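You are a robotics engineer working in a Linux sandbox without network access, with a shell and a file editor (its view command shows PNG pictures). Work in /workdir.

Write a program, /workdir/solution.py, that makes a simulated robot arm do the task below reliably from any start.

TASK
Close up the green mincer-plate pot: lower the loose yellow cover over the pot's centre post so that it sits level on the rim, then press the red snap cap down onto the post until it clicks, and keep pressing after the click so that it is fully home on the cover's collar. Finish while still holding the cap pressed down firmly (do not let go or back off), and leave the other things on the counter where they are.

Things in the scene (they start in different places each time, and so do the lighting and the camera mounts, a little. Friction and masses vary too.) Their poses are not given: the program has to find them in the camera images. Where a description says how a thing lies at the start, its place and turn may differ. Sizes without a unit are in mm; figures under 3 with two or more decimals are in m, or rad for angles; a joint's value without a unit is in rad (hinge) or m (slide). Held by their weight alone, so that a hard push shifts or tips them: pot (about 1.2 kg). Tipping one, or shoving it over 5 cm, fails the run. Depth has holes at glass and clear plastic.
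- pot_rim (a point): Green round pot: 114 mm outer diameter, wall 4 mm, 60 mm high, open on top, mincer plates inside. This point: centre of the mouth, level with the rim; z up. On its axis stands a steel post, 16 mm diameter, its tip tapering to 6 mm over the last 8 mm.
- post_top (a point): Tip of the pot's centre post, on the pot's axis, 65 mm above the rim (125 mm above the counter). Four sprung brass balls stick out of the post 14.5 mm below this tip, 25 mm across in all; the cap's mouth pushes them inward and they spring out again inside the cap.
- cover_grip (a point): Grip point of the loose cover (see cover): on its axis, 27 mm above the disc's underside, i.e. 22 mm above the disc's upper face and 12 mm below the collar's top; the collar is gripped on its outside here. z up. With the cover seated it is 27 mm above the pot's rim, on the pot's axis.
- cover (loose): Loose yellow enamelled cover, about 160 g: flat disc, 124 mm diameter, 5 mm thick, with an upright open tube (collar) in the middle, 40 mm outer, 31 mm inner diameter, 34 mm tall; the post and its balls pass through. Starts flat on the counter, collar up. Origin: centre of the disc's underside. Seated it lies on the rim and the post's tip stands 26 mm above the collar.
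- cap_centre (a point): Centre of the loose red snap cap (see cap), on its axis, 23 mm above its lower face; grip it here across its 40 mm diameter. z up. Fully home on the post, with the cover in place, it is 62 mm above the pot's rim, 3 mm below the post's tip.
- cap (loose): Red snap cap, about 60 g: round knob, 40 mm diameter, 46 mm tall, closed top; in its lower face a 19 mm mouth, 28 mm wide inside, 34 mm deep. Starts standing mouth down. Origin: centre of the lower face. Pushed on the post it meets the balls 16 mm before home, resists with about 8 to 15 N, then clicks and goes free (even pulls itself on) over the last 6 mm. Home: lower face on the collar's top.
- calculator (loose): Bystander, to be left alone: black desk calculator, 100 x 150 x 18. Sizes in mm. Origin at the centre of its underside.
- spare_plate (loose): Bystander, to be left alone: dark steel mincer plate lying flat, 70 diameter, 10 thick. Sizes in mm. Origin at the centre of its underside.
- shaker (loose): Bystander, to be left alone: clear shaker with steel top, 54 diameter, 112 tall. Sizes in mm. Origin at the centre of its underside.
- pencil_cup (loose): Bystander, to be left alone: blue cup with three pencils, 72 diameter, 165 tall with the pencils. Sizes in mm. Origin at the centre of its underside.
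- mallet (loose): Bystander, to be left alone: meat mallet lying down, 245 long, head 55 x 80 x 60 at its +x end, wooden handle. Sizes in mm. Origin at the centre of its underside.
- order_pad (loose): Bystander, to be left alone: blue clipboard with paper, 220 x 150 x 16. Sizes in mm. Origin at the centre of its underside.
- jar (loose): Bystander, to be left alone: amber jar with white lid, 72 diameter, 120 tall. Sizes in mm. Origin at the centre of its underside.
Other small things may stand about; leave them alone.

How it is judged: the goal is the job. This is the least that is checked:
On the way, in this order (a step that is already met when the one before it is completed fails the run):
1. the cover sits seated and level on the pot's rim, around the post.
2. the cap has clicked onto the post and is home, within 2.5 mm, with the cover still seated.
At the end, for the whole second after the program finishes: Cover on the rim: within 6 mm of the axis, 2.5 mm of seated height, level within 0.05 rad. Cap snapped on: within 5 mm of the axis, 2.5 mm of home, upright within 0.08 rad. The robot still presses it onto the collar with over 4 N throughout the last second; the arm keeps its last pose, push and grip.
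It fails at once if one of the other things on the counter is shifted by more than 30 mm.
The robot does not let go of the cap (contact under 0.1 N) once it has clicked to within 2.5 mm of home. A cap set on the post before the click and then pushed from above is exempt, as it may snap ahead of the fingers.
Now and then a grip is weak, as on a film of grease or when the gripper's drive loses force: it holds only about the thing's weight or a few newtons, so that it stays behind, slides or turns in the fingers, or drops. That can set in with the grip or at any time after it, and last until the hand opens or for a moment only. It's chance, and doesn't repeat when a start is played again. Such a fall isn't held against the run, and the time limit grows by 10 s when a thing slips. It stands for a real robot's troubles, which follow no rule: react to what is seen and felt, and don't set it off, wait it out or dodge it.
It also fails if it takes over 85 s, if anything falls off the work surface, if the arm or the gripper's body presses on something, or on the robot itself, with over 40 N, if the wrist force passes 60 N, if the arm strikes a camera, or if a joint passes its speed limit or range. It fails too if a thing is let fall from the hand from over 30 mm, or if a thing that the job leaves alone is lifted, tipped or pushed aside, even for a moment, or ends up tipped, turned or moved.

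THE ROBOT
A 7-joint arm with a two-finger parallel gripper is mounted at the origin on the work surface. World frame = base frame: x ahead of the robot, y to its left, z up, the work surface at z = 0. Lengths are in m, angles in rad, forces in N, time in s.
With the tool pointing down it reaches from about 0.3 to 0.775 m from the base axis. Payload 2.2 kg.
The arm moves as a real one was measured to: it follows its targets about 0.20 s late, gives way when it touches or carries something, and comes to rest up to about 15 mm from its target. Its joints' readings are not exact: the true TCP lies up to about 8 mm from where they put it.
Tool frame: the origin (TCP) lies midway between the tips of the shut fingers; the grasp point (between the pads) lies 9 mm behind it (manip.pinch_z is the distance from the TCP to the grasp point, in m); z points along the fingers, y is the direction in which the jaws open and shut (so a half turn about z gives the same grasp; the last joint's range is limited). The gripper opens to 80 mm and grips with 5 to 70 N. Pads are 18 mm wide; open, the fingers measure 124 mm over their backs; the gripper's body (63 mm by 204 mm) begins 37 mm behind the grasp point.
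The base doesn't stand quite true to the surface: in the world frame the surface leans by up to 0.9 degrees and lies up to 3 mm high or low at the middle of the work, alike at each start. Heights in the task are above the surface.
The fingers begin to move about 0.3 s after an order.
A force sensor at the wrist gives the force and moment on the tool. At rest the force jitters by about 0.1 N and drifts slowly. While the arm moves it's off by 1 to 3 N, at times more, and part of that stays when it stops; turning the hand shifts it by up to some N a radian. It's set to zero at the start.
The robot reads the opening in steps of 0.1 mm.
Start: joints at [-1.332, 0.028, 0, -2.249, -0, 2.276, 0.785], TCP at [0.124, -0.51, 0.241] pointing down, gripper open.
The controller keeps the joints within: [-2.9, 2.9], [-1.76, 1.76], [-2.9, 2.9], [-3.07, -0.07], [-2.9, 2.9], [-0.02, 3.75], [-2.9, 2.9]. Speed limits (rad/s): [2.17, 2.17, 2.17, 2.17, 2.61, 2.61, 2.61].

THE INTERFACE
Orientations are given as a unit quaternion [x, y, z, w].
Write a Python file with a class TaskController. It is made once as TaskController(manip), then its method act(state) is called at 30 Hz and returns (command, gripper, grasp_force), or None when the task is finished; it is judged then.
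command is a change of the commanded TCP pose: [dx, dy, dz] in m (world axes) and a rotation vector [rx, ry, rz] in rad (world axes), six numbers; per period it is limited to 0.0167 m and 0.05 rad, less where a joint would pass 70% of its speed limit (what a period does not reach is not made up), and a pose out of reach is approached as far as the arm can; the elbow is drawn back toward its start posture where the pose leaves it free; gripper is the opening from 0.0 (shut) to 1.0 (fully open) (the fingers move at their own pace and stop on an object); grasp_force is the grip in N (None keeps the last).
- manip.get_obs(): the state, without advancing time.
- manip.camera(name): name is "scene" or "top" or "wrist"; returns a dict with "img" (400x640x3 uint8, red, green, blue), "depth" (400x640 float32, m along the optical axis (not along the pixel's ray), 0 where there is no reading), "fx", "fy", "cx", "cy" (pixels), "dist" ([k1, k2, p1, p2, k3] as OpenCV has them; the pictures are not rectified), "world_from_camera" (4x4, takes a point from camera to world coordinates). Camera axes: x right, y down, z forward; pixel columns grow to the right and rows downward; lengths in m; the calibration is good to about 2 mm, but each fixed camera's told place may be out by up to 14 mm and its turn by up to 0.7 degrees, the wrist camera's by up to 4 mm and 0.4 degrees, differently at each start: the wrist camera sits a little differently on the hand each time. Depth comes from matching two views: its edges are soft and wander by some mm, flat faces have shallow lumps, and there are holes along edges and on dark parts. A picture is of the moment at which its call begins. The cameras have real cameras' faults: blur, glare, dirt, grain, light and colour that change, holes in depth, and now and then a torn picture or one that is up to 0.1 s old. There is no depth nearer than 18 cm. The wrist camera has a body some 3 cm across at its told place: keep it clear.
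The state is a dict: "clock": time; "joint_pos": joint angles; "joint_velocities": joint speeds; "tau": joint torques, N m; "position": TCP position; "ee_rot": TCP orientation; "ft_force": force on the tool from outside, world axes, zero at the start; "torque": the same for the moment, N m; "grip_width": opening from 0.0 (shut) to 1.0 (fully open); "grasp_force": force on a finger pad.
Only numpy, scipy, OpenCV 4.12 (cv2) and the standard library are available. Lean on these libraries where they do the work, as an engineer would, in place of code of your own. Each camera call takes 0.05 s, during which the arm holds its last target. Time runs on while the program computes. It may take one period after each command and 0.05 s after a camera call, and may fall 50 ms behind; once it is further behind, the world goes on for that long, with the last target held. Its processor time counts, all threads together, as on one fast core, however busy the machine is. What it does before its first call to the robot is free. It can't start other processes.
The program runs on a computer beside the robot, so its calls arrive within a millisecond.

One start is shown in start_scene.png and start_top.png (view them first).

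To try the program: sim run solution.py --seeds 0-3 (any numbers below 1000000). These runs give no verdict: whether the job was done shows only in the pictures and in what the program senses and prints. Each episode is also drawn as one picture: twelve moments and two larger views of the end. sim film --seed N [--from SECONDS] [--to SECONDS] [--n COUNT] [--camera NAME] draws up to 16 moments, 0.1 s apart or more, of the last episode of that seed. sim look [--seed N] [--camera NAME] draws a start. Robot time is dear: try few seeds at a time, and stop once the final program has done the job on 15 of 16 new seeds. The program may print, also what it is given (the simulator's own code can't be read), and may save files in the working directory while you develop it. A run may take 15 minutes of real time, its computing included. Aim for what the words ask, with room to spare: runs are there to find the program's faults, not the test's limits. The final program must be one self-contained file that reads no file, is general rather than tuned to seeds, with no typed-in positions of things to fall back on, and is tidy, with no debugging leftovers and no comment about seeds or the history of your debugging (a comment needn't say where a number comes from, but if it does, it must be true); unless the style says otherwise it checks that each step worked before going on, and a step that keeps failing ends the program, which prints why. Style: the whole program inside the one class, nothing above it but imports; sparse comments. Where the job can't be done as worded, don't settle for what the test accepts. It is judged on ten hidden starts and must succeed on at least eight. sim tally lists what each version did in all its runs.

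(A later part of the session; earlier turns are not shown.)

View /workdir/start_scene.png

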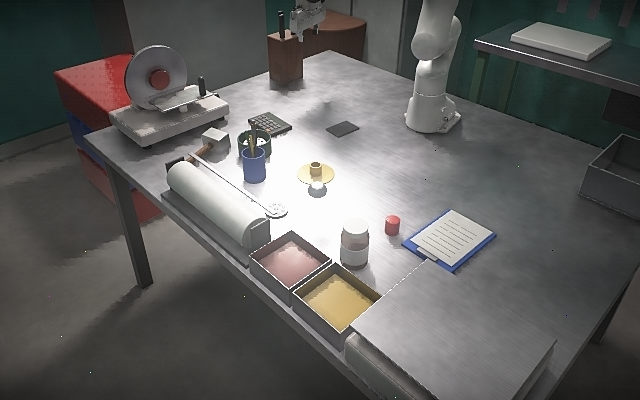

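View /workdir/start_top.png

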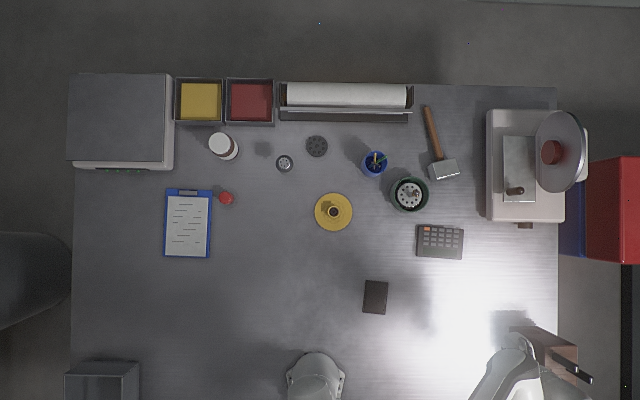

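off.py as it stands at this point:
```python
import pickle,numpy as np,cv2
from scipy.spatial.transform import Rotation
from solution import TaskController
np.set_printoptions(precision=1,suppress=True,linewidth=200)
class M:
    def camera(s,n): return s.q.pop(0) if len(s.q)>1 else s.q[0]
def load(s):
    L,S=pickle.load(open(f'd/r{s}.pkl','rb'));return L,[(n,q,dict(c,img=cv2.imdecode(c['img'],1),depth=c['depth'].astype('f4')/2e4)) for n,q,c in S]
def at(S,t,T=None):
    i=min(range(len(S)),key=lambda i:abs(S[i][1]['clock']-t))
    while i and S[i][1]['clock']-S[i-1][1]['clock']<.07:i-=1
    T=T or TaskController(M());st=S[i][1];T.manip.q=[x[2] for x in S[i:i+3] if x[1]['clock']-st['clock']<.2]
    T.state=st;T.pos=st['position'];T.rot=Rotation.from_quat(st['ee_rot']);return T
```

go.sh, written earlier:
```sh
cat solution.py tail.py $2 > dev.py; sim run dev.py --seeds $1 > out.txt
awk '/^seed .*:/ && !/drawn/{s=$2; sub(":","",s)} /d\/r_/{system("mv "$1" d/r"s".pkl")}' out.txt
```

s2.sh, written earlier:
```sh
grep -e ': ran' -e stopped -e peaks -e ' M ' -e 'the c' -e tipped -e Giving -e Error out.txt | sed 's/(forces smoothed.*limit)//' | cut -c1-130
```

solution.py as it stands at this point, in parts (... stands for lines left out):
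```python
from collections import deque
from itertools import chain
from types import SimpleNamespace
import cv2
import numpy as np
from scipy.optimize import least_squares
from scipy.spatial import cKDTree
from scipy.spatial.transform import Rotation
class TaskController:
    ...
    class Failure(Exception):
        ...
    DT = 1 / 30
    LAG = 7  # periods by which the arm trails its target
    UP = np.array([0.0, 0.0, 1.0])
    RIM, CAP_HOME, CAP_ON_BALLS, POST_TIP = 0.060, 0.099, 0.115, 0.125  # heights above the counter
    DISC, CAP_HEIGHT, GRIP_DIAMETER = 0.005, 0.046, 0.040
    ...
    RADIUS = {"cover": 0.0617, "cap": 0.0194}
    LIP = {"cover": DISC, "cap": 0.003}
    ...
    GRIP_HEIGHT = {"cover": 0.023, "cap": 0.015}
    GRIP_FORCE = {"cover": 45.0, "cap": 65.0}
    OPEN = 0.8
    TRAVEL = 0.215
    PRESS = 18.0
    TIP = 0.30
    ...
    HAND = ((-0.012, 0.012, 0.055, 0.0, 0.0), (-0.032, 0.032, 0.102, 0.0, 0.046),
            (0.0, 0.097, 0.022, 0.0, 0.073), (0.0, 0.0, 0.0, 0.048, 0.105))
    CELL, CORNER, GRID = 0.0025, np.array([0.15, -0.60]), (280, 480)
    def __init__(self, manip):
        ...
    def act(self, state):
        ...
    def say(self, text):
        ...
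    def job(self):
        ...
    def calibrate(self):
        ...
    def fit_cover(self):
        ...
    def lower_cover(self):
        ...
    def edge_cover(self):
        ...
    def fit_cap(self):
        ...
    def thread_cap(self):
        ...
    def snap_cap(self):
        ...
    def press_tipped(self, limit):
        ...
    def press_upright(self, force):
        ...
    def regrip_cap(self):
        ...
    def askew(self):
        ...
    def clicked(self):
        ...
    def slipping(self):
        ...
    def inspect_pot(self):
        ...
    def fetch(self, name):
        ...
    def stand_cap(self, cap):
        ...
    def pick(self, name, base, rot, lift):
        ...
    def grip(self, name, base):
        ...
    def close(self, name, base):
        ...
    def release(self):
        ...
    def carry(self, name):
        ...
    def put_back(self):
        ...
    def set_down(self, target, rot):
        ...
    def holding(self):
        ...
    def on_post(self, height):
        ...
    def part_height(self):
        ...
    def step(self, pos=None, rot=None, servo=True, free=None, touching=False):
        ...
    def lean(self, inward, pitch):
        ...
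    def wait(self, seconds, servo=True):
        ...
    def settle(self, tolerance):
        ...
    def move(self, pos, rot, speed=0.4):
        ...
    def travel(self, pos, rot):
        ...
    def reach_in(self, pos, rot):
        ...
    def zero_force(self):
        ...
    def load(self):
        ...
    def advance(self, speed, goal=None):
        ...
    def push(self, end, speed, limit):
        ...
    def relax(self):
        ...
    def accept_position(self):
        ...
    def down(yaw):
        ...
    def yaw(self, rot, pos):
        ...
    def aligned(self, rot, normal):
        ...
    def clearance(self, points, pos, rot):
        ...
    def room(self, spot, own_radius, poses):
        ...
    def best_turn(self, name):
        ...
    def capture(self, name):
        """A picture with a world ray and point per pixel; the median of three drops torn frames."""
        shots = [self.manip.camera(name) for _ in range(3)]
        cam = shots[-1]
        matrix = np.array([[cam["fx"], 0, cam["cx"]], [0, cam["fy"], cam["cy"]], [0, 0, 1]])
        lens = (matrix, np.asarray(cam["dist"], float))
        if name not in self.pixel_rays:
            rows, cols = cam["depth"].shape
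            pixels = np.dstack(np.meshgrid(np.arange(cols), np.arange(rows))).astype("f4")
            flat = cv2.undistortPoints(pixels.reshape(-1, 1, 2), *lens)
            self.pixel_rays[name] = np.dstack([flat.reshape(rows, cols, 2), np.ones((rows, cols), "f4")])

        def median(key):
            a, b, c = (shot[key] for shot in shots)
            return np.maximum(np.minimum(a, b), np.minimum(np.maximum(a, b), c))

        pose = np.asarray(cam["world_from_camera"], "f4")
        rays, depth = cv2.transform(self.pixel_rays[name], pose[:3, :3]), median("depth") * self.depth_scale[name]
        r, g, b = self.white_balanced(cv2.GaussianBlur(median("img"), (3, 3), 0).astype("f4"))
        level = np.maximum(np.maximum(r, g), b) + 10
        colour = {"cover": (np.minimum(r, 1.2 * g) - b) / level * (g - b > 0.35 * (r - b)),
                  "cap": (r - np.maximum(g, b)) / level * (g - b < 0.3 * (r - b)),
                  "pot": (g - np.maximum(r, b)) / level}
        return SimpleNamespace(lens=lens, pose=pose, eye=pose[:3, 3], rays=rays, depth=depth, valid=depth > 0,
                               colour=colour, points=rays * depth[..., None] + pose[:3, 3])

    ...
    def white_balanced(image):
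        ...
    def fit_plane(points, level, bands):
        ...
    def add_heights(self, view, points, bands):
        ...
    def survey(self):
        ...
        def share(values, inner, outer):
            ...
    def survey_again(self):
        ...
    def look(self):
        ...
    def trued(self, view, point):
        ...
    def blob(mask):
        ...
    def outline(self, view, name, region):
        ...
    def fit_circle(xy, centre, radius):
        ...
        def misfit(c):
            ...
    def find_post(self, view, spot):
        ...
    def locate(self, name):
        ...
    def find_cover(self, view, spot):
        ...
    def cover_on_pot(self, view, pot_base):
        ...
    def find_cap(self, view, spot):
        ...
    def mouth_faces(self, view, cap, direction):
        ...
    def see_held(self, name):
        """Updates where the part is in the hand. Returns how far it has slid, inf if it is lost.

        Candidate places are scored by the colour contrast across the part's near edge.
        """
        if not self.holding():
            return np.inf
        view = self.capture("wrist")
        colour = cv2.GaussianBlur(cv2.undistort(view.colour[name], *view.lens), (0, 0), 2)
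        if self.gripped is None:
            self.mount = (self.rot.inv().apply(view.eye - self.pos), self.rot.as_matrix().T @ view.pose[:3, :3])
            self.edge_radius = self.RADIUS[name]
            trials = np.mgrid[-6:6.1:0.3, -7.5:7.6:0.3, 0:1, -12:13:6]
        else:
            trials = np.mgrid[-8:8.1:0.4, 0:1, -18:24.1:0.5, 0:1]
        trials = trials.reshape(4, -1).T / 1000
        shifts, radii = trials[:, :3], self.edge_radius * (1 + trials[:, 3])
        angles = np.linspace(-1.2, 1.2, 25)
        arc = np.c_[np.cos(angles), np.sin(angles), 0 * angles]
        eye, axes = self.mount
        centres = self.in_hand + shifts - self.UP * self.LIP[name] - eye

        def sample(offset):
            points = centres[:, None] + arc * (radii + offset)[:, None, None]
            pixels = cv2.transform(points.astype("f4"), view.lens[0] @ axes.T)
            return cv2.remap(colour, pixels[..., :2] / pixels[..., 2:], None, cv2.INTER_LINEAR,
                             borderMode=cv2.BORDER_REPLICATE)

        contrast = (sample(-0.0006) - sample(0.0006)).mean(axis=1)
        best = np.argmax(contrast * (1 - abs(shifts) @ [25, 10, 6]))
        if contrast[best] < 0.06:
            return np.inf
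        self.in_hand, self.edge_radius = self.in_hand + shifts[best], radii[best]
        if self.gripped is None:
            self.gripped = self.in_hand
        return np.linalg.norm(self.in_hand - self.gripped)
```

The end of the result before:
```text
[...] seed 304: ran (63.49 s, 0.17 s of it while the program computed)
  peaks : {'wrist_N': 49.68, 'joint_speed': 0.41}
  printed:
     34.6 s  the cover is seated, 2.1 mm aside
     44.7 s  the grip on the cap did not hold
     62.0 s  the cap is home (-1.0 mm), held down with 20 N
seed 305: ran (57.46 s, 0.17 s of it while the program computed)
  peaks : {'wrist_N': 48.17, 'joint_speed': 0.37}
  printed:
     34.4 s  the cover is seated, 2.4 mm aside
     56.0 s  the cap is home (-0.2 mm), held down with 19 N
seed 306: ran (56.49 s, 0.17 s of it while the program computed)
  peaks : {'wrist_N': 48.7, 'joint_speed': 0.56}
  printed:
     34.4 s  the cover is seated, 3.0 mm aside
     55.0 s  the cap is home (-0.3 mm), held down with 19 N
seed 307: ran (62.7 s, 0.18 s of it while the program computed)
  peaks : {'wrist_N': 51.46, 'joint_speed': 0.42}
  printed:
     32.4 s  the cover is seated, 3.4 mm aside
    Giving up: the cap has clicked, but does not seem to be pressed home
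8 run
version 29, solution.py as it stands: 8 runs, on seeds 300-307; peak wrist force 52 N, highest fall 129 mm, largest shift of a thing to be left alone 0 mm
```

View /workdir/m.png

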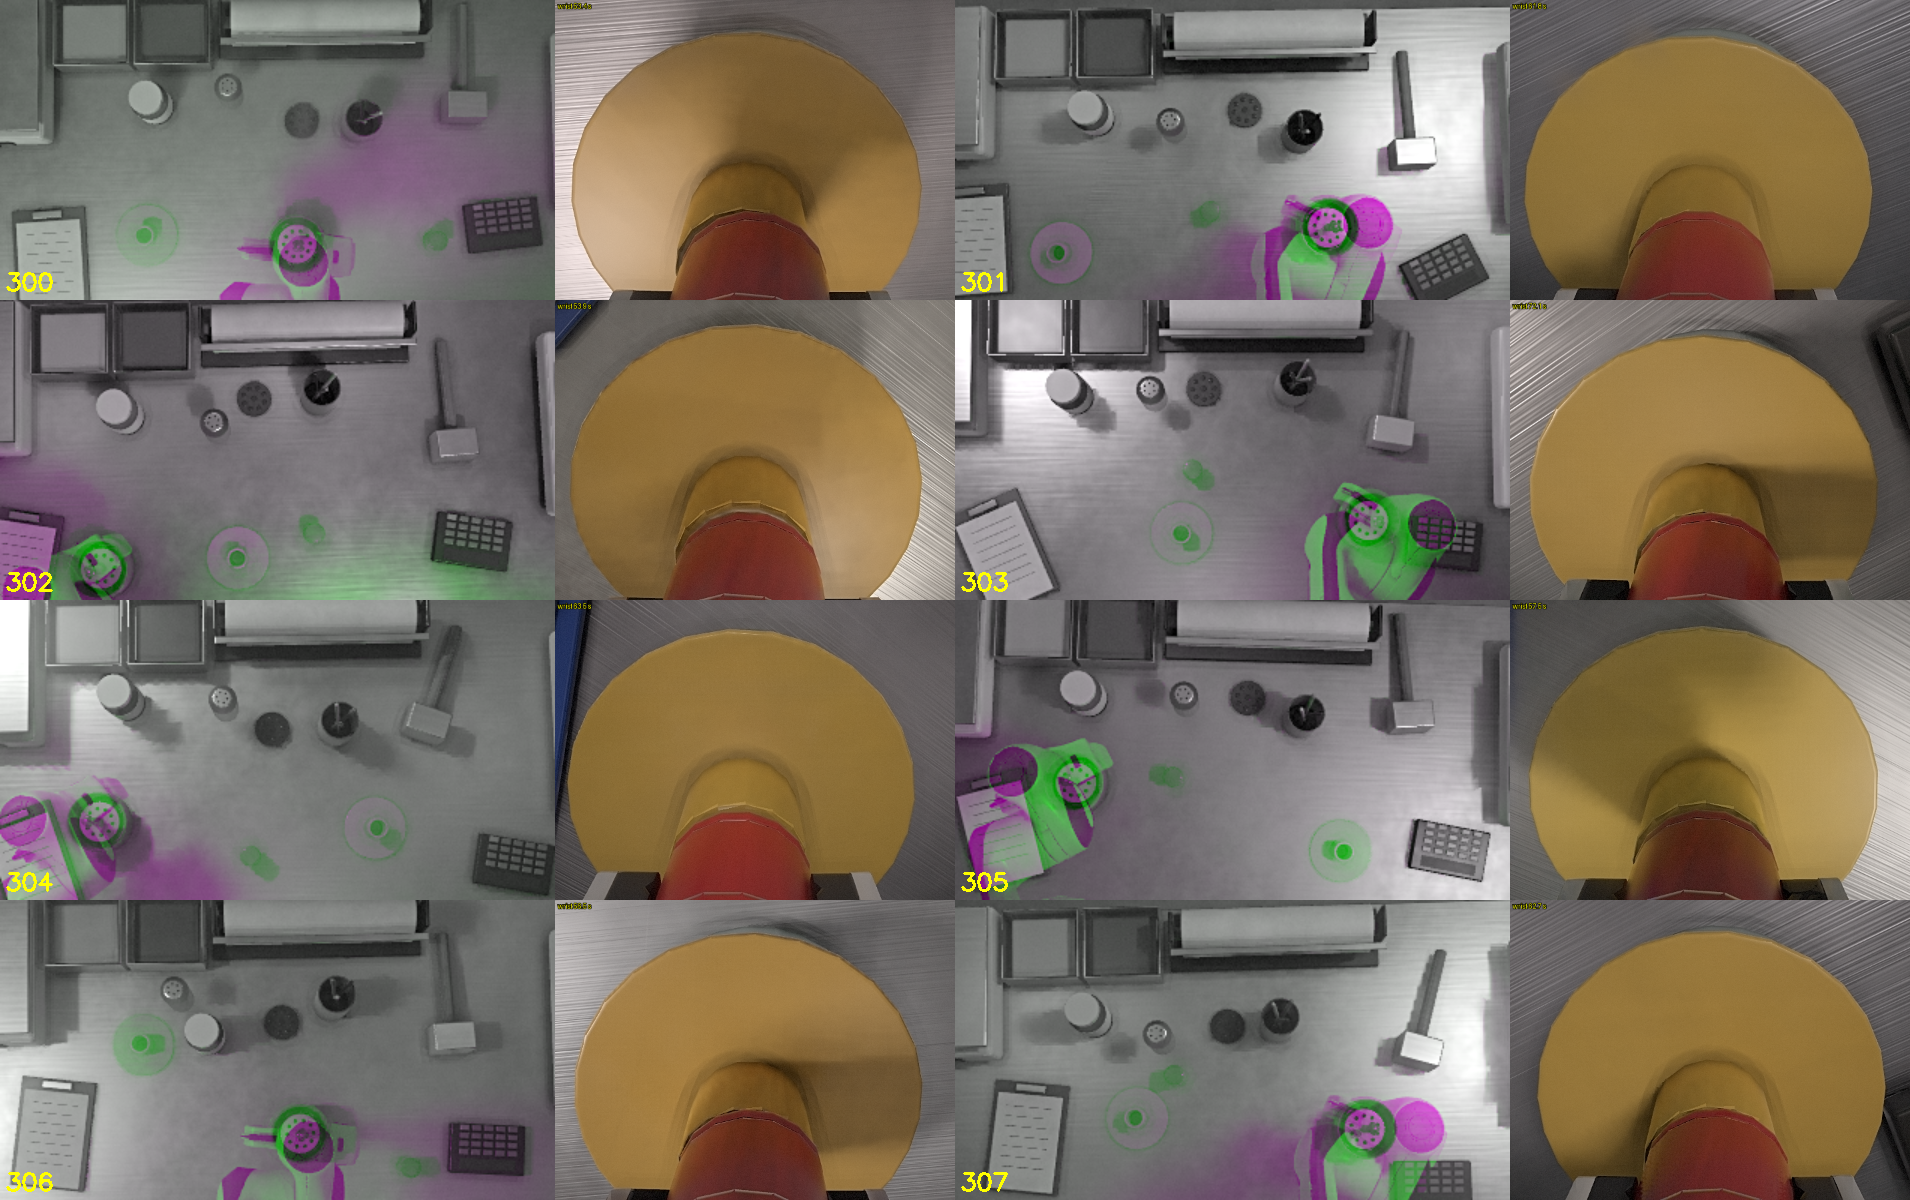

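```bash
cd /workdir; f=$(sim film --seed 307 --from 47 --to 62.6 --n 16 --camera wrist | awk '{print $NF}' | tail -1); cp $f m.png; sh go.sh 307; tail -22 out.txt | cut -c1-160
```

View /workdir/m.png

```text
     24.6 s     .push False h 95.5 F [0.9 0.9 0.4]
     28.9 s     .push True h 60.5 F [0.1 0.6 4.3]
     32.5 s     .find_post [ 500.6 -252.1    1.4] 
     32.5 s     .cover_on_pot {'base': '[ 495.9 -243.8   62. ]', 'normal': '[-22.   22.9 999.5]', 'radius': '61.7', 'upright': 'True', 'aside': '3.3', 'seated':
     32.5 s  the cover is seated, 3.3 mm aside
     32.5 s     .best_turn {'rot': '', 'tip': '0.0', 'gap': '9.3'} 
     36.9 s     .locate {'base': '[613.4 128.    0. ]', 'normal': '[-26.5  10.6 999.6]', 'upright': 'True', 'heading': '1129.5'} 
     38.8 s     .locate {'base': '[613.5 129.    0.3]', 'normal': '[-25.5   8.8 999.6]', 'upright': 'True', 'heading': '950.9'} 
     42.1 s     .settle None [ 0.1  0.  -0.8] [0.3 0.9 0. ]
     42.8 s     .see_held 0.0 [ 0.2  3.5 14.3]  w 38.7 g 65 h -0.7 F [-0.3 -0.1  0.3]
     44.0 s     .see_held 0.9 [ 1.   3.5 13.8]  w 38.7 g 65 h 21.5 F [-0.2 -0.5 -0.8]
     51.4 s     .see_held 1.3 [ 1.   3.5 13.3]  w 38.7 g 65 h 162.6 F [-3.8  1.4 -1.3]
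     52.5 s     .settle None [-0.2  0.4 -0.1] [ 1.5  0.9 -5.2]
     53.4 s     .push False h 117.9 F [-0.   0.3  1.2]
     58.1 s     .press_tipped None h 106.4 borne 44 F [ 0.4 -3.4 30.4]
     58.1 s     .see_held 1.9 [ 1.4  3.5 12.8]  w 38.7 g 65 h 106.9 F [ 0.4 -3.4 30.4]
     60.2 s     .see_held 3.8 [ 1.8  3.5 10.8]  w 38.8 g 64 h 101.7 F [-0.7  0.2 18.9]
     60.2 s     .press_upright None h 101.7 borne 19 F [-0.7  0.2 18.9]
    Giving up: the cap has clicked, but does not seem to be pressed home
    d/r_398766928.pkl
seed 307 drawn, picture: /workdir/pics/film_87_307.png
1 run
```

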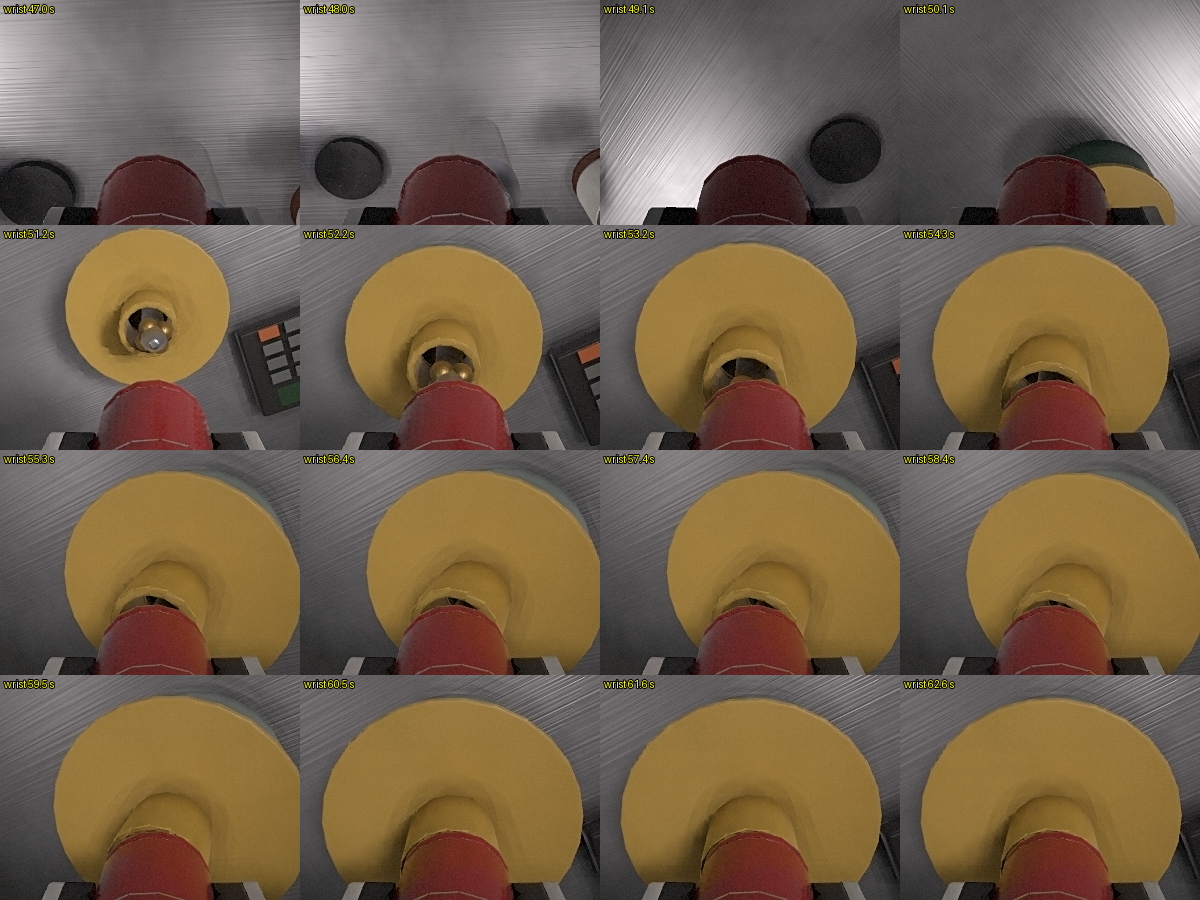

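```bash
cd /workdir; cp d/r307.pkl d/r3070.pkl; sh go.sh 307 x8.py; sh s2.sh
cat > t16.py <<'E'
from off import *
src=open('solution.py').read()
def cls(w):
    g={};exec(src.replace('abs(shifts) @ [25, 10, 6]',f'abs(shifts) @ ([25,10,6] if self.gripped is None else {w})'),g);return g['TaskController']
for s in (3070,307,201,202,207,102,105,8,11,5,13):
    L,S=load(s);print(s)
    for w in ([25,10,6],[50,10,15],[75,10,25]):
        T=cls(w)(M());o=[];last=-9
        for n,st,c in S:
            T.manip.q=[c];T.state=st;T.pos=np.array(st['position']);T.rot=Rotation.from_quat(st['ee_rot'])
            im=c['img'][385:,300:340].reshape(-1,3).mean(0)
            if n!='wrist' or not T.holding() or im[1]-im[2]>.35*(im[0]-im[2]):continue
            if any(l['grip_width']>.7 for l in L if last<l['clock']<st['clock']):T.gripped=None;T.in_hand=np.array([0,0,.0145]);o.append('|')
            last=st['clock'];r=T.see_held('cap');d=(T.in_hand-T.gripped)*1e3;o.append('(%.1f %.1f)'%(d[0],d[2]) if r<9 else 'lost')
        print('  ',w,' '.join(o))
E
python3 t16.py
```

```text
seed 307: ran (62.09 s, 0.23 s of it while the program computed)
  peaks : {'wrist_N': 49.61, 'joint_speed': 0.42}
     32.5 s  the cover is seated, 3.4 mm aside
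     53.4 s  M  tip 0.3 F 1 tilt 0.01 disc [  1.   -2.9 -63.9] mouth [   2.8    0.1 -117.9] diff [-1.8 -3.  54. ]
     58.5 s     .press_tipped None h 104.0 borne 44 F [ 3.5 -4.8 10.4]
    Giving up: the cap has clicked, but does not seem to be pressed home
3070
   [25, 10, 6] | (0.0 0.0) (0.8 -0.5) (1.2 -1.5) (1.2 -1.5) (1.6 -3.5)
   [50, 10, 15] | (0.0 0.0) (0.0 1.0) (0.0 1.0) (0.0 1.0) (0.0 -0.5)
   [75, 10, 25] | (0.0 0.0) (0.0 1.0) (0.0 1.0) (0.0 1.0) (0.0 -0.5)
307
   [25, 10, 6] | (0.0 0.0) (0.8 -0.5) (0.8 -1.0) (0.8 -1.0) (1.2 -1.5) (2.8 -6.0)
   [50, 10, 15] | (0.0 0.0) (0.4 0.0) (0.4 0.0) (0.4 0.0) (0.4 0.0) (0.4 -1.5)
   [75, 10, 25] | (0.0 0.0) (0.4 0.0) (0.4 0.0) (0.4 0.0) (0.4 0.0) (0.4 -1.5)
201
   [25, 10, 6] | (0.0 0.0) (0.0 0.0) (0.0 0.0) (0.0 0.0) (-0.4 -0.5) (0.0 -0.5) (0.0 -0.5) (0.0 -0.5)
   [50, 10, 15] | (0.0 0.0) (0.0 0.0) (0.0 0.0) (0.0 0.0) (0.0 -1.0) (0.0 -0.5) (0.0 -0.5) (0.0 -0.5)
   [75, 10, 25] | (0.0 0.0) (0.0 0.0) (0.0 0.0) (0.0 0.0) (0.0 -1.0) (0.0 -0.5) (0.0 -0.5) (0.0 -0.5)
202
   [25, 10, 6] | (0.0 0.0) (0.0 0.0) (0.4 -1.0) (0.4 -1.0) (0.8 -3.5) (0.8 -3.5) (0.4 -3.5) (0.4 -3.5) (0.4 -3.5) (0.4 -3.5)
   [50, 10, 15] | (0.0 0.0) (0.0 0.0) (0.0 0.0) (0.0 0.0) (0.0 -2.0) (0.0 -2.0) (0.0 -3.0) (0.0 -3.0) (0.0 -3.0) (0.0 -2.5)
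   [75, 10, 25] | (0.0 0.0) (0.0 0.0) (0.0 0.0) (0.0 0.0) (0.0 -2.0) (0.0 -2.0) (0.0 -3.0) (0.0 -3.0) (0.0 -3.0) (0.0 -2.5)
207
   [25, 10, 6] | (0.0 0.0) (0.0 0.0) (0.0 -0.5) (0.4 -1.0) (-0.8 -0.0) (-0.8 -0.0) (-0.8 -0.0) (-0.8 -0.0)
   [50, 10, 15] | (0.0 0.0) (0.0 0.0) (0.0 0.0) (0.0 0.0) (-0.8 0.0) (-0.8 0.0) (-0.8 0.0) (-0.8 0.0)
   [75, 10, 25] | (0.0 0.0) (0.0 0.0) (0.0 0.0) (0.0 0.0) (-0.8 0.0) (-0.8 0.0) (-0.8 0.0) (-0.8 0.0)
102
   [25, 10, 6] | (0.0 0.0) (0.4 -0.5) (0.4 -1.0) (0.4 -1.0) (0.4 -1.5) (0.8 -2.0) (0.8 -2.0) (0.8 -2.0)
   [50, 10, 15] | (0.0 0.0) (0.0 0.0) (0.0 0.0) (0.0 0.0) (-0.4 0.0) (-0.4 0.0) (-0.4 0.0) (-0.4 0.5)
   [75, 10, 25] | (0.0 0.0) (0.0 0.0) (0.0 0.0) (0.0 0.0) (-0.4 0.0) (-0.4 0.0) (-0.4 0.0) (-0.4 0.5)
105
   [25, 10, 6] | (0.0 0.0) (0.0 0.0) (0.0 0.0) (0.0 0.0) (0.0 -1.0) (0.0 -1.0) (0.0 -1.0) (0.4 -1.5)
   [50, 10, 15] | (0.0 0.0) (0.0 0.0) (0.0 0.0) (0.0 0.0) (0.0 -1.0) (0.0 -1.0) (0.0 -1.0) (0.0 -0.5)
   [75, 10, 25] | (0.0 0.0) (0.0 0.0) (0.0 0.0) (0.0 0.0) (0.0 -1.0) (0.0 -1.0) (0.0 -1.0) (0.0 -0.5)
8
   [25, 10, 6] | (0.0 0.0) (0.0 0.0) | (0.0 0.0) (0.0 0.0) (0.0 -0.5) (0.0 -0.5) (-0.4 -1.0) (-0.4 -0.5) (-0.4 -0.5) (-0.4 -0.5)
   [50, 10, 15] | (0.0 0.0) (0.0 0.0) | (0.0 0.0) (0.0 0.0) (0.0 -0.5) (0.0 -0.5) (-0.4 -1.0) (-0.4 -0.5) (-0.4 -0.5) (-0.4 -0.5)
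   [75, 10, 25] | (0.0 0.0) (0.0 0.0) | (0.0 0.0) (0.0 0.0) (0.0 -0.5) (0.0 -0.5) (-0.4 -1.0) (-0.4 -0.5) (-0.4 -0.5) (-0.4 -0.5)
11
   [25, 10, 6] | (0.0 0.0) (0.0 0.0) (0.0 0.0) (0.0 0.0) (0.0 -1.0) (0.0 -1.0) (0.0 -1.0) (0.4 -1.5)
   [50, 10, 15] | (0.0 0.0) (0.0 0.0) (0.0 0.0) (0.0 0.0) (0.0 -1.0) (0.0 -1.0) (0.0 -1.0) (0.0 -1.0)
   [75, 10, 25] | (0.0 0.0) (0.0 0.0) (0.0 0.0) (0.0 0.0) (0.0 -1.0) (0.0 -1.0) (0.0 -1.0) (0.0 -1.0)
5
   [25, 10, 6] | (0.0 0.0) (0.0 0.0) (0.0 -0.5) (0.4 -4.5) (2.8 -12.0) | (0.0 0.0) (0.0 -1.0) (0.4 -0.5)
   [50, 10, 15] | (0.0 0.0) (0.0 0.0) (0.0 -0.5) (0.0 -4.0) (0.8 -8.5) | (0.0 0.0) (0.0 -1.0) (0.0 0.0)
   [75, 10, 25] | (0.0 0.0) (0.0 0.0) (0.0 -0.5) (0.0 -3.5) (0.0 -7.0) | (0.0 0.0) (0.0 -1.0) (0.0 0.0)
13
   [25, 10, 6] | (0.0 0.0) (0.0 0.0) (0.0 0.0) (-0.4 0.5) (4.0 -11.0)
   [50, 10, 15] | (0.0 0.0) (0.0 0.0) (0.0 0.0) (0.0 -0.5) (0.0 -3.5)
   [75, 10, 25] | (0.0 0.0) (0.0 0.0) (0.0 0.0) (0.0 -0.5) (0.0 -3.5)
```

```bash
cd /workdir; cat > t17.py <<'E'
from off import *
for s in (5,13,3070,307,202,201,207):
    L,S=load(s);print(s,' '.join('%.1fs:%.1f(%d N)'%(st['clock'],st['position'][2]*1e3,st['ft_force'][2]) for n,st,c in S[-7:]),'end %.1f'%(L[-1]['position'][2]*1e3))
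    t=next(l for l in L if l['clock']>36 and l['ft_force'][2]>6 and l['position'][2]>.1);print('   first 6 N on balls: %.1f at %.1f s'%(t['position'][2]*1e3,t['clock']))
E
python3 t17.py
```

```text
5 36.3s:36.1(0 N) 40.5s:172.2(0 N) 46.2s:116.7(9 N) 48.2s:113.6(17 N) 52.7s:130.5(0 N) 56.7s:114.9(51 N) 58.6s:113.7(17 N) end 113.7
   first 6 N on balls: 127.0 at 44.6 s
13 33.5s:215.1(0 N) 35.4s:140.5(0 N) 38.5s:16.4(0 N) 39.6s:38.5(-1 N) 43.5s:174.2(-1 N) 50.1s:124.7(29 N) 52.4s:100.8(16 N) end 100.8
   first 6 N on balls: 131.3 at 46.4 s
3070 36.9s:214.8(0 N) 38.8s:136.4(0 N) 42.9s:14.7(0 N) 44.0s:37.1(0 N) 51.5s:172.7(-1 N) 58.2s:115.9(66 N) 60.3s:114.2(17 N) end 114.2
   first 6 N on balls: 129.5 at 54.1 s
307 38.8s:136.5(0 N) 42.9s:14.8(0 N) 44.1s:37.2(0 N) 51.5s:172.9(0 N) 53.5s:132.4(0 N) 58.5s:115.6(48 N) 60.6s:114.2(17 N) end 114.2
   first 6 N on balls: 128.9 at 54.5 s
202 52.0s:121.9(12 N) 53.7s:123.3(16 N) 56.5s:111.0(67 N) 58.3s:108.8(17 N) 58.4s:108.8(17 N) 59.9s:109.3(3 N) 63.4s:231.1(0 N) end 231.1
   first 6 N on balls: 126.5 at 51.2 s
201 45.1s:168.2(0 N) 47.7s:130.7(0 N) 52.8s:114.1(47 N) 55.1s:112.2(16 N) 55.2s:112.2(16 N) 57.3s:112.9(4 N) 61.0s:232.9(0 N) end 232.9
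   first 6 N on balls: 127.7 at 48.6 s
207 49.8s:174.3(-1 N) 53.5s:133.0(0 N) 57.9s:116.2(52 N) 59.8s:114.2(17 N) 60.0s:114.2(18 N) 61.6s:114.8(3 N) 65.0s:235.0(0 N) end 234.9
   first 6 N on balls: 129.7 at 54.3 s
```

```bash
cd /workdir; cat > t18.py <<'E'
from off import *
src=open('solution.py').read().replace("        if contrast[best] < 0.06:","        self.D=(contrast,self.in_hand+shifts,colour,cv2.transform((centres[best]+arc*radii[best])[None].astype('f4'),view.lens[0]@axes.T)[0],radii[best])\n        if contrast[best] < 0.06:")
g={};exec(src,g);I=[]
for s in (3070,307,202,201,5,13):
    L,S=load(s);T=g['TaskController'](M());last=-9;ims=[]
    for n,st,c in S:
        T.manip.q=[c];T.state=st;T.pos=np.array(st['position']);T.rot=Rotation.from_quat(st['ee_rot'])
        im=c['img'][385:,300:340].reshape(-1,3).mean(0)
        if n!='wrist' or not T.holding() or im[1]-im[2]>.35*(im[0]-im[2]) or (s==5 and st['clock']>49):continue
        if any(l['grip_width']>.7 for l in L if last<l['clock']<st['clock']):T.gripped=None;T.in_hand=np.array([0,0,.0145])
        last=st['clock'];T.see_held('cap');con,P,col,px,r=T.D
        a=cv2.undistort(c['img'],np.array([[c['fx'],0,c['cx']],[0,c['fy'],c['cy']],[0,0,1]]),np.array(c['dist']))[...,::-1].copy();b=cv2.cvtColor((col*400).clip(0,255).astype('u1'),8)
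        for p in px:
            for x in(a,b):cv2.circle(x,tuple(np.round(p[:2]/p[2]).astype(int).tolist()),1,(0,255,0),-1)
        ims.append(np.hstack([a[230:,180:460],b[230:,180:460]]))
    dz=(P-T.gripped)[:,2]*1e3;print(s,'r %.1f'%(r*1e3),' '.join('%d:%.0f'%(z,100*con[abs(dz-z)<.6].max()/con.max()) for z in range(2,-17,-1) if (abs(dz-z)<.6).any()))
    I.append(np.hstack([ims[0],ims[-1]]))
cv2.imwrite('m.png',cv2.resize(np.vstack(I),None,fx=1.5,fy=1.5))
E
python3 t18.py
```

View /workdir/m.png

```text
3070 r 19.3 2:85 1:87 0:89 -1:90 -2:93 -3:96 -4:96 -5:99 -6:100 -7:100 -8:100 -9:99 -10:99 -11:96 -12:93 -13:92 -14:89 -15:84 -16:83
307 r 19.3 2:82 1:82 0:85 -1:87 -2:88 -3:92 -4:94 -5:95 -6:97 -7:99 -8:99 -9:100 -10:99 -11:99 -12:97 -13:93 -14:92 -15:89 -16:84
202 r 19.2 2:94 1:98 0:99 -1:99 -2:100 -3:100 -4:100 -5:99 -6:99 -7:98 -8:96 -9:95 -10:93 -11:93 -12:90 -13:89 -14:87 -15:85 -16:85
201 r 19.3 2:95 1:96 0:98 -1:98 -2:99 -3:99 -4:99 -5:99 -6:99 -7:99 -8:100 -9:100 -10:100 -11:99 -12:97 -13:96 -14:93 -15:92 -16:90
5 r 19.3 2:49 1:51 0:53 -1:57 -2:58 -3:63 -4:64 -5:70 -6:72 -7:77 -8:81 -9:83 -10:90 -11:91 -12:95 -13:98 -14:99 -15:100 -16:100
13 r 19.6 2:68 1:68 0:71 -1:73 -2:74 -3:78 -4:79 -5:82 -6:85 -7:86 -8:90 -9:92 -10:94 -11:98 -12:99 -13:100 -14:100 -15:100 -16:100
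```

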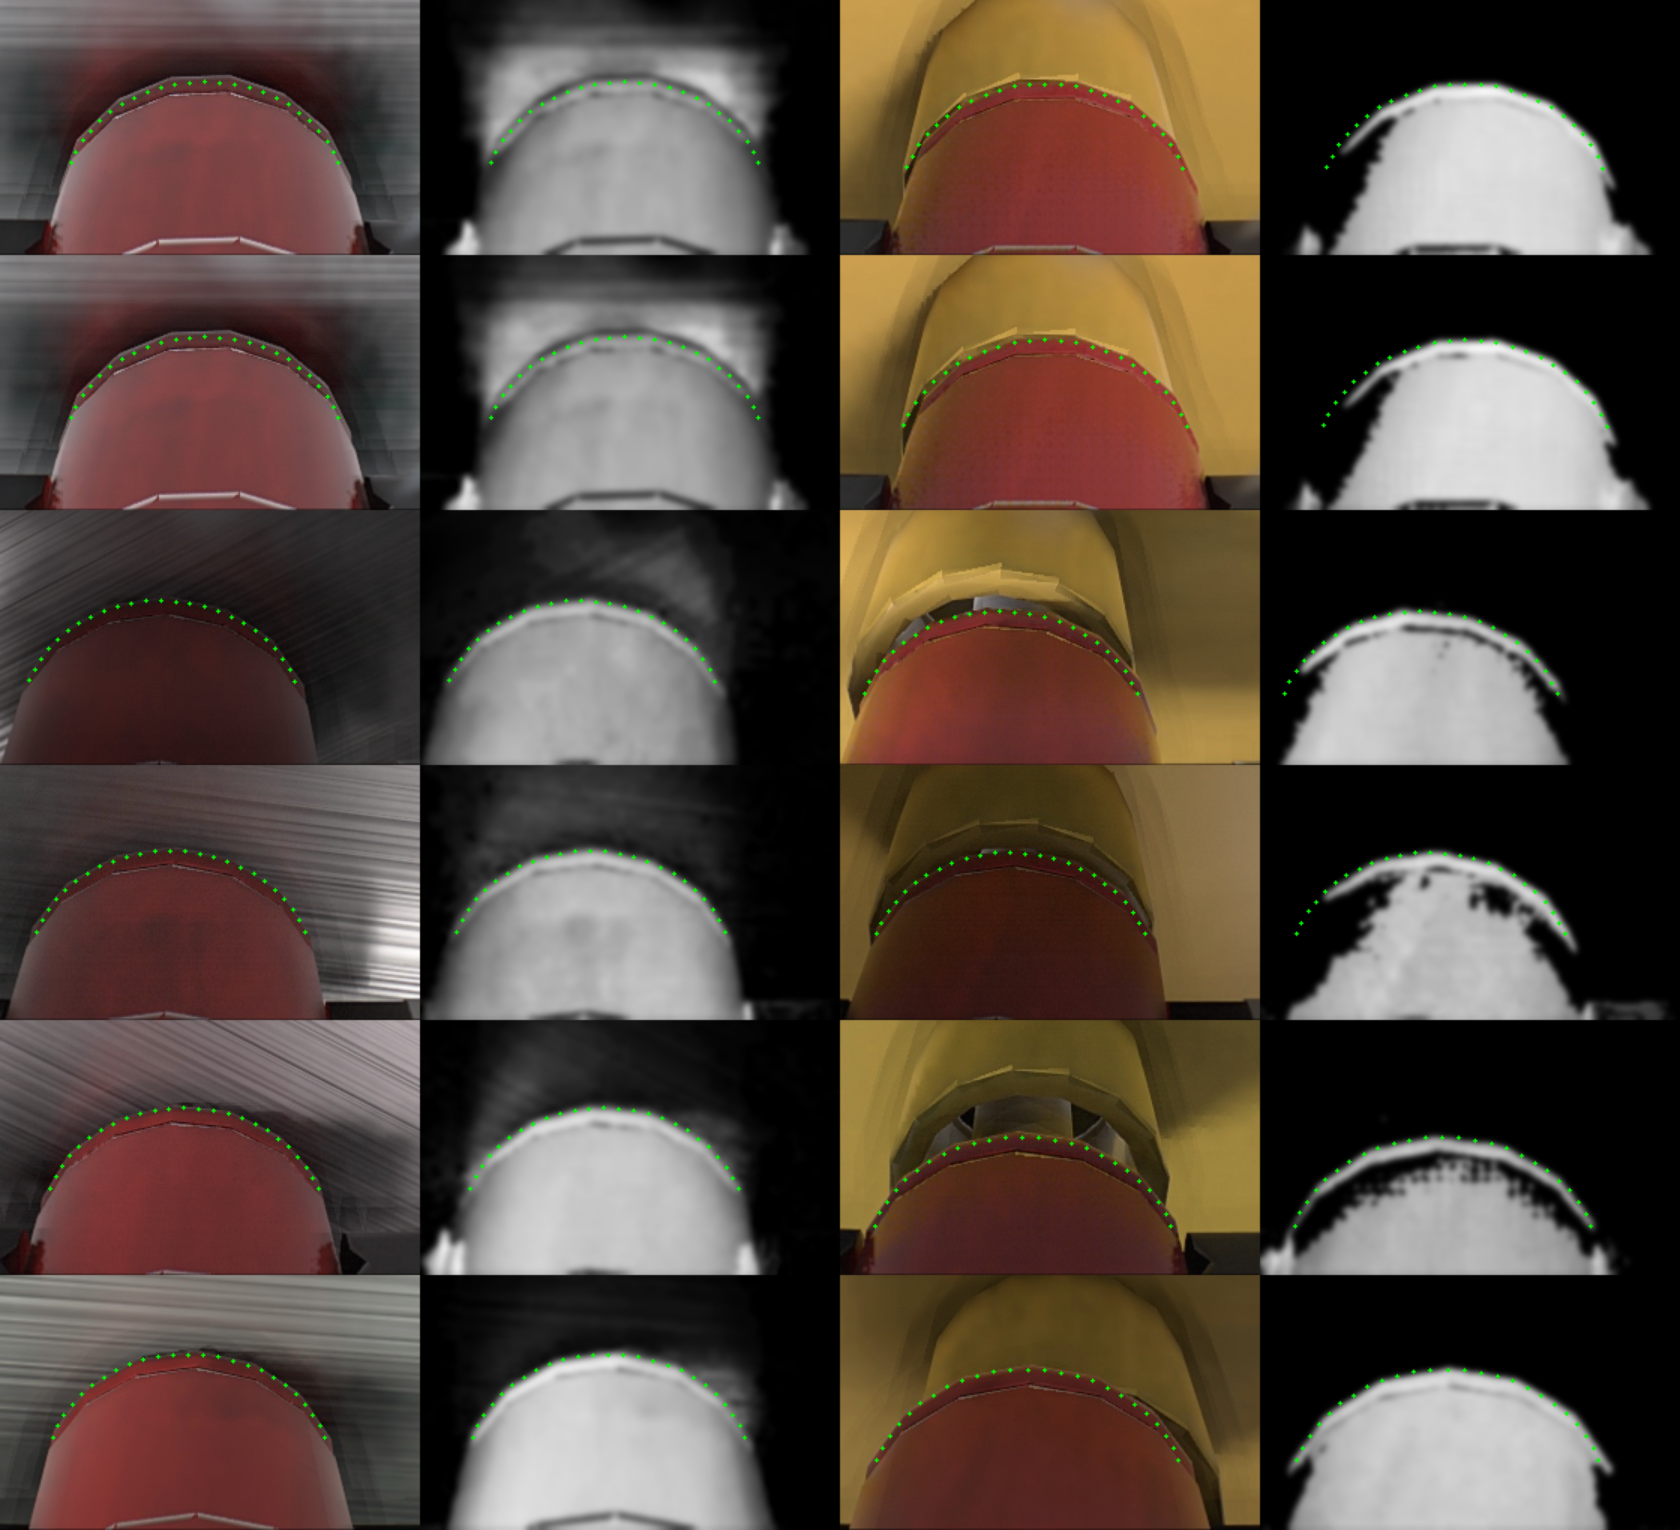

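```bash
cd /workdir; cat > t19.py <<'E'
from off import *
base=open('solution.py').read().replace("        if contrast[best] < 0.06:","        self.D=(contrast,self.in_hand+shifts,colour,cv2.transform((centres[best]+arc*radii[best])[None].astype('f4'),view.lens[0]@axes.T)[0],contrast[best])\n        if contrast[best] < 0.06:")
old='(r - np.maximum(g, b)) / level * (g - b < 0.3 * (r - b))'
V={'old':old,'0.55':old.replace('0.3','0.55'),'soft':'(r - np.maximum(g, b) - 0.6*(g-b).clip(0)).clip(0) / level'}
I=[]
for s,true in ((3070,0),(307,0),(202,-2.5),(201,0),(207,0),(102,0),(105,0),(11,0),(5,-12),(13,-15)):
  L,S=load(s);print(s,true)
  for k,v in V.items():
    g={};exec(base.replace(old,v),g);T=g['TaskController'](M());last=-9;ims=[];o=[];i=0
    for n,st,c in S:
        T.manip.q=[c];T.state=st;T.pos=np.array(st['position']);T.rot=Rotation.from_quat(st['ee_rot'])
        im=c['img'][385:,300:340].reshape(-1,3).mean(0)
        if n!='wrist' or not T.holding() or im[1]-im[2]>.35*(im[0]-im[2]) or (s==5 and st['clock']>49):continue
        if any(l['grip_width']>.7 for l in L if last<l['clock']<st['clock']):T.gripped=None;T.in_hand=np.array([0,0,.0145]);i=0
        last=st['clock'];T.see_held('cap');i+=1
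        if T.gripped is None:o.append('lost');continue
        d=(T.in_hand-T.gripped)*1e3
        if i>1:o.append('(%.1f %.1f)'%(d[0],d[2]))
        if i==2:T.gripped=None;T.see_held('cap')
        if i<3:o.append('[%.1f %.1f r%.1f c%.2f]'%(*T.in_hand[:2]*1e3,T.edge_radius*1e3,T.D[4]))
        con,P,col,px,r=T.D;b=cv2.cvtColor((col*400).clip(0,255).astype('u1'),8)
        for p in px:cv2.circle(b,tuple(np.round(p[:2]/p[2]).astype(int).tolist()),1,(0,255,0),-1)
        ims.append(b[230:,180:460])
    print('  ',k,' '.join(o))
    if s in(307,202):I.append(np.hstack(ims[:3]+ims[-1:]))
cv2.imwrite('m.png',np.vstack(I))
E
python3 t19.py
```

View /workdir/m.png

```text
3070 0
   old [0.0 3.3 r19.3 c0.07] (0.8 -0.5) [0.8 3.3 r19.3 c0.25] (0.4 -1.0) (0.4 -1.0) (0.8 -3.0)
   0.55 [0.0 3.3 r19.3 c0.07] (0.8 -0.5) [0.8 3.3 r19.3 c0.25] (0.0 0.0) (0.0 0.5) (0.8 -2.5)
   soft [0.0 3.3 r19.3 c0.07] (0.8 -0.5) [0.8 3.3 r19.3 c0.25] (0.0 0.0) (0.0 0.0) (1.2 -3.5)
307 0
   old [0.0 3.3 r19.3 c0.07] (0.8 -0.5) [0.8 3.3 r19.3 c0.25] (0.0 -0.5) (0.0 -0.5) (0.0 -0.5) (2.0 -5.5)
   0.55 [0.0 3.3 r19.3 c0.07] (0.8 -0.5) [0.8 3.3 r19.3 c0.25] (0.0 0.0) (0.0 0.0) (0.4 -0.5) (2.0 -5.0)
   soft [0.0 3.3 r19.3 c0.07] (0.8 -0.5) [0.8 3.3 r19.3 c0.24] (0.4 -1.0) (0.4 -1.0) (0.4 -1.0) (1.6 -4.5)
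202 -2.5
   old [-1.2 -2.4 r19.2 c0.24] (0.0 0.0) [-1.2 -2.1 r19.2 c0.28] (0.4 -1.0) (0.4 -1.0) (0.8 -3.5) (0.8 -3.5) (0.8 -4.5) (1.2 -5.0) (1.2 -5.0) (1.2 -5.0)
   0.55 [-1.2 -2.4 r19.2 c0.24] (0.0 0.0) [-1.2 -2.4 r19.2 c0.28] (0.0 0.0) (0.4 -0.5) (0.8 -3.0) (0.8 -3.0) (0.4 -3.0) (0.4 -3.0) (0.4 -3.0) (0.4 -3.0)
   soft [-1.2 -2.4 r19.2 c0.24] (0.0 0.0) [-1.2 -2.1 r19.2 c0.27] (0.8 -1.5) (0.8 -1.5) (1.2 -4.0) (1.2 -4.0) (1.2 -5.0) (1.2 -5.0) (1.2 -5.0) (1.2 -4.5)
201 0
   old [-0.6 -1.2 r19.3 c0.26] (0.0 0.0) [-0.9 -1.2 r19.5 c0.28] (0.0 0.0) (0.0 0.0) (0.0 -1.0) (0.0 -0.5) (0.0 -0.5) (0.0 -0.5)
   0.55 [-0.6 -1.2 r19.3 c0.26] (0.0 0.0) [-0.9 -1.2 r19.5 c0.28] (0.4 -0.5) (0.4 -0.5) (0.0 -0.5) (0.0 0.0) (0.0 0.0) (0.0 0.0)
   soft [-0.9 -1.5 r19.6 c0.26] (0.0 -0.5) [-0.9 -1.2 r19.6 c0.27] (0.4 -0.5) (0.4 -0.5) (0.0 -0.5) (0.0 0.0) (0.0 0.0) (0.0 0.0)
207 0
   old [0.0 -2.7 r19.2 c0.37] (0.0 0.0) [0.0 -2.7 r19.2 c0.38] (0.0 -0.5) (0.4 -1.0) (-0.8 -0.0) (-0.8 -0.0) (-0.8 -0.0) (-0.8 -0.0)
   0.55 [0.0 -2.7 r19.2 c0.37] (0.0 0.0) [-0.3 -2.7 r19.4 c0.38] (0.0 0.0) (0.0 0.0) (-0.4 0.0) (-0.8 0.5) (-0.8 0.5) (-0.8 0.5)
   soft [0.0 -2.7 r19.2 c0.37] (0.0 0.0) [0.0 -2.7 r19.2 c0.37] (0.0 0.0) (0.0 0.0) (-0.4 -0.5) (-0.4 -0.5) (-0.4 -0.5) (-0.4 -0.5)
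102 0
   old [0.0 -1.2 r19.3 c0.22] (0.4 -0.5) [0.4 -0.9 r19.3 c0.24] (0.0 -0.5) (0.0 -0.5) (0.0 -1.0) (0.0 -1.0) (0.0 -1.0) (0.4 -1.5)
   0.55 [0.0 -1.2 r19.3 c0.22] (0.4 -0.5) [0.4 -0.9 r19.3 c0.24] (0.0 0.0) (0.0 0.0) (0.0 -0.5) (0.4 -1.0) (0.4 -1.0) (0.4 -1.0)
   soft [0.0 -1.2 r19.3 c0.21] (0.0 0.0) [0.0 -1.2 r19.4 c0.24] (0.0 0.0) (0.0 0.0) (-0.4 0.0) (0.0 -0.5) (0.0 -0.5) (0.0 -0.5)
105 0
   old [0.3 3.0 r19.5 c0.39] (0.0 0.0) [0.3 3.0 r19.5 c0.39] (0.0 0.0) (0.0 0.0) (0.0 -1.0) (0.0 -1.0) (0.0 -1.0) (0.4 -1.5)
   0.55 [0.3 3.0 r19.5 c0.39] (0.0 0.0) [0.3 3.0 r19.5 c0.39] (0.0 0.0) (0.0 0.0) (0.0 -0.5) (0.0 -1.0) (0.0 -1.0) (0.0 -0.5)
   soft [0.3 3.0 r19.5 c0.39] (0.0 0.0) [0.3 3.0 r19.5 c0.39] (0.0 0.0) (0.0 0.0) (0.0 -1.0) (0.0 -1.0) (0.0 -1.0) (0.0 -0.5)
11 0
   old [-1.2 0.3 r19.5 c0.29] (0.0 0.0) [-1.2 0.3 r19.5 c0.30] (0.0 0.0) (0.0 0.0) (0.0 -1.0) (0.0 -1.0) (0.0 -1.0) (0.0 -1.0)
   0.55 [-1.2 0.3 r19.5 c0.29] (0.0 0.0) [-1.2 0.3 r19.5 c0.29] (0.0 0.0) (0.0 0.0) (0.0 -0.5) (0.0 -0.5) (0.0 -0.5) (0.0 -0.5)
   soft [-1.2 0.3 r19.5 c0.29] (0.0 0.0) [-1.2 0.3 r19.4 c0.29] (0.0 0.0) (0.0 0.0) (-0.4 0.0) (-0.4 0.5) (-0.4 0.5) (-0.4 0.5)
5 -12
   old [-0.9 0.6 r19.3 c0.25] (0.0 0.0) [-1.2 0.6 r19.5 c0.30] (0.0 -0.5) (0.4 -4.5) (2.8 -12.0)
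   0.55 [-0.9 0.6 r19.3 c0.25] (0.0 0.0) [-1.2 0.6 r19.5 c0.30] (0.0 0.0) (0.8 -4.5) (2.0 -10.0)
   soft [-0.9 0.6 r19.3 c0.25] (0.0 0.0) [-1.2 0.6 r19.5 c0.29] (0.0 -0.5) (0.4 -4.0) (2.4 -11.0)
13 -15
   old [0.0 1.2 r19.6 c0.30] (0.0 0.0) [0.0 1.2 r19.6 c0.32] (0.0 0.0) (-0.4 0.5) (4.0 -11.0)
   0.55 [0.0 1.2 r19.6 c0.30] (0.0 0.0) [0.0 1.5 r19.6 c0.32] (0.0 0.0) (0.0 0.0) (4.8 -12.0)
   soft [0.0 1.2 r19.6 c0.30] (0.0 0.0) [0.0 1.5 r19.6 c0.32] (0.0 0.0) (0.0 0.0) (4.4 -11.5)
```

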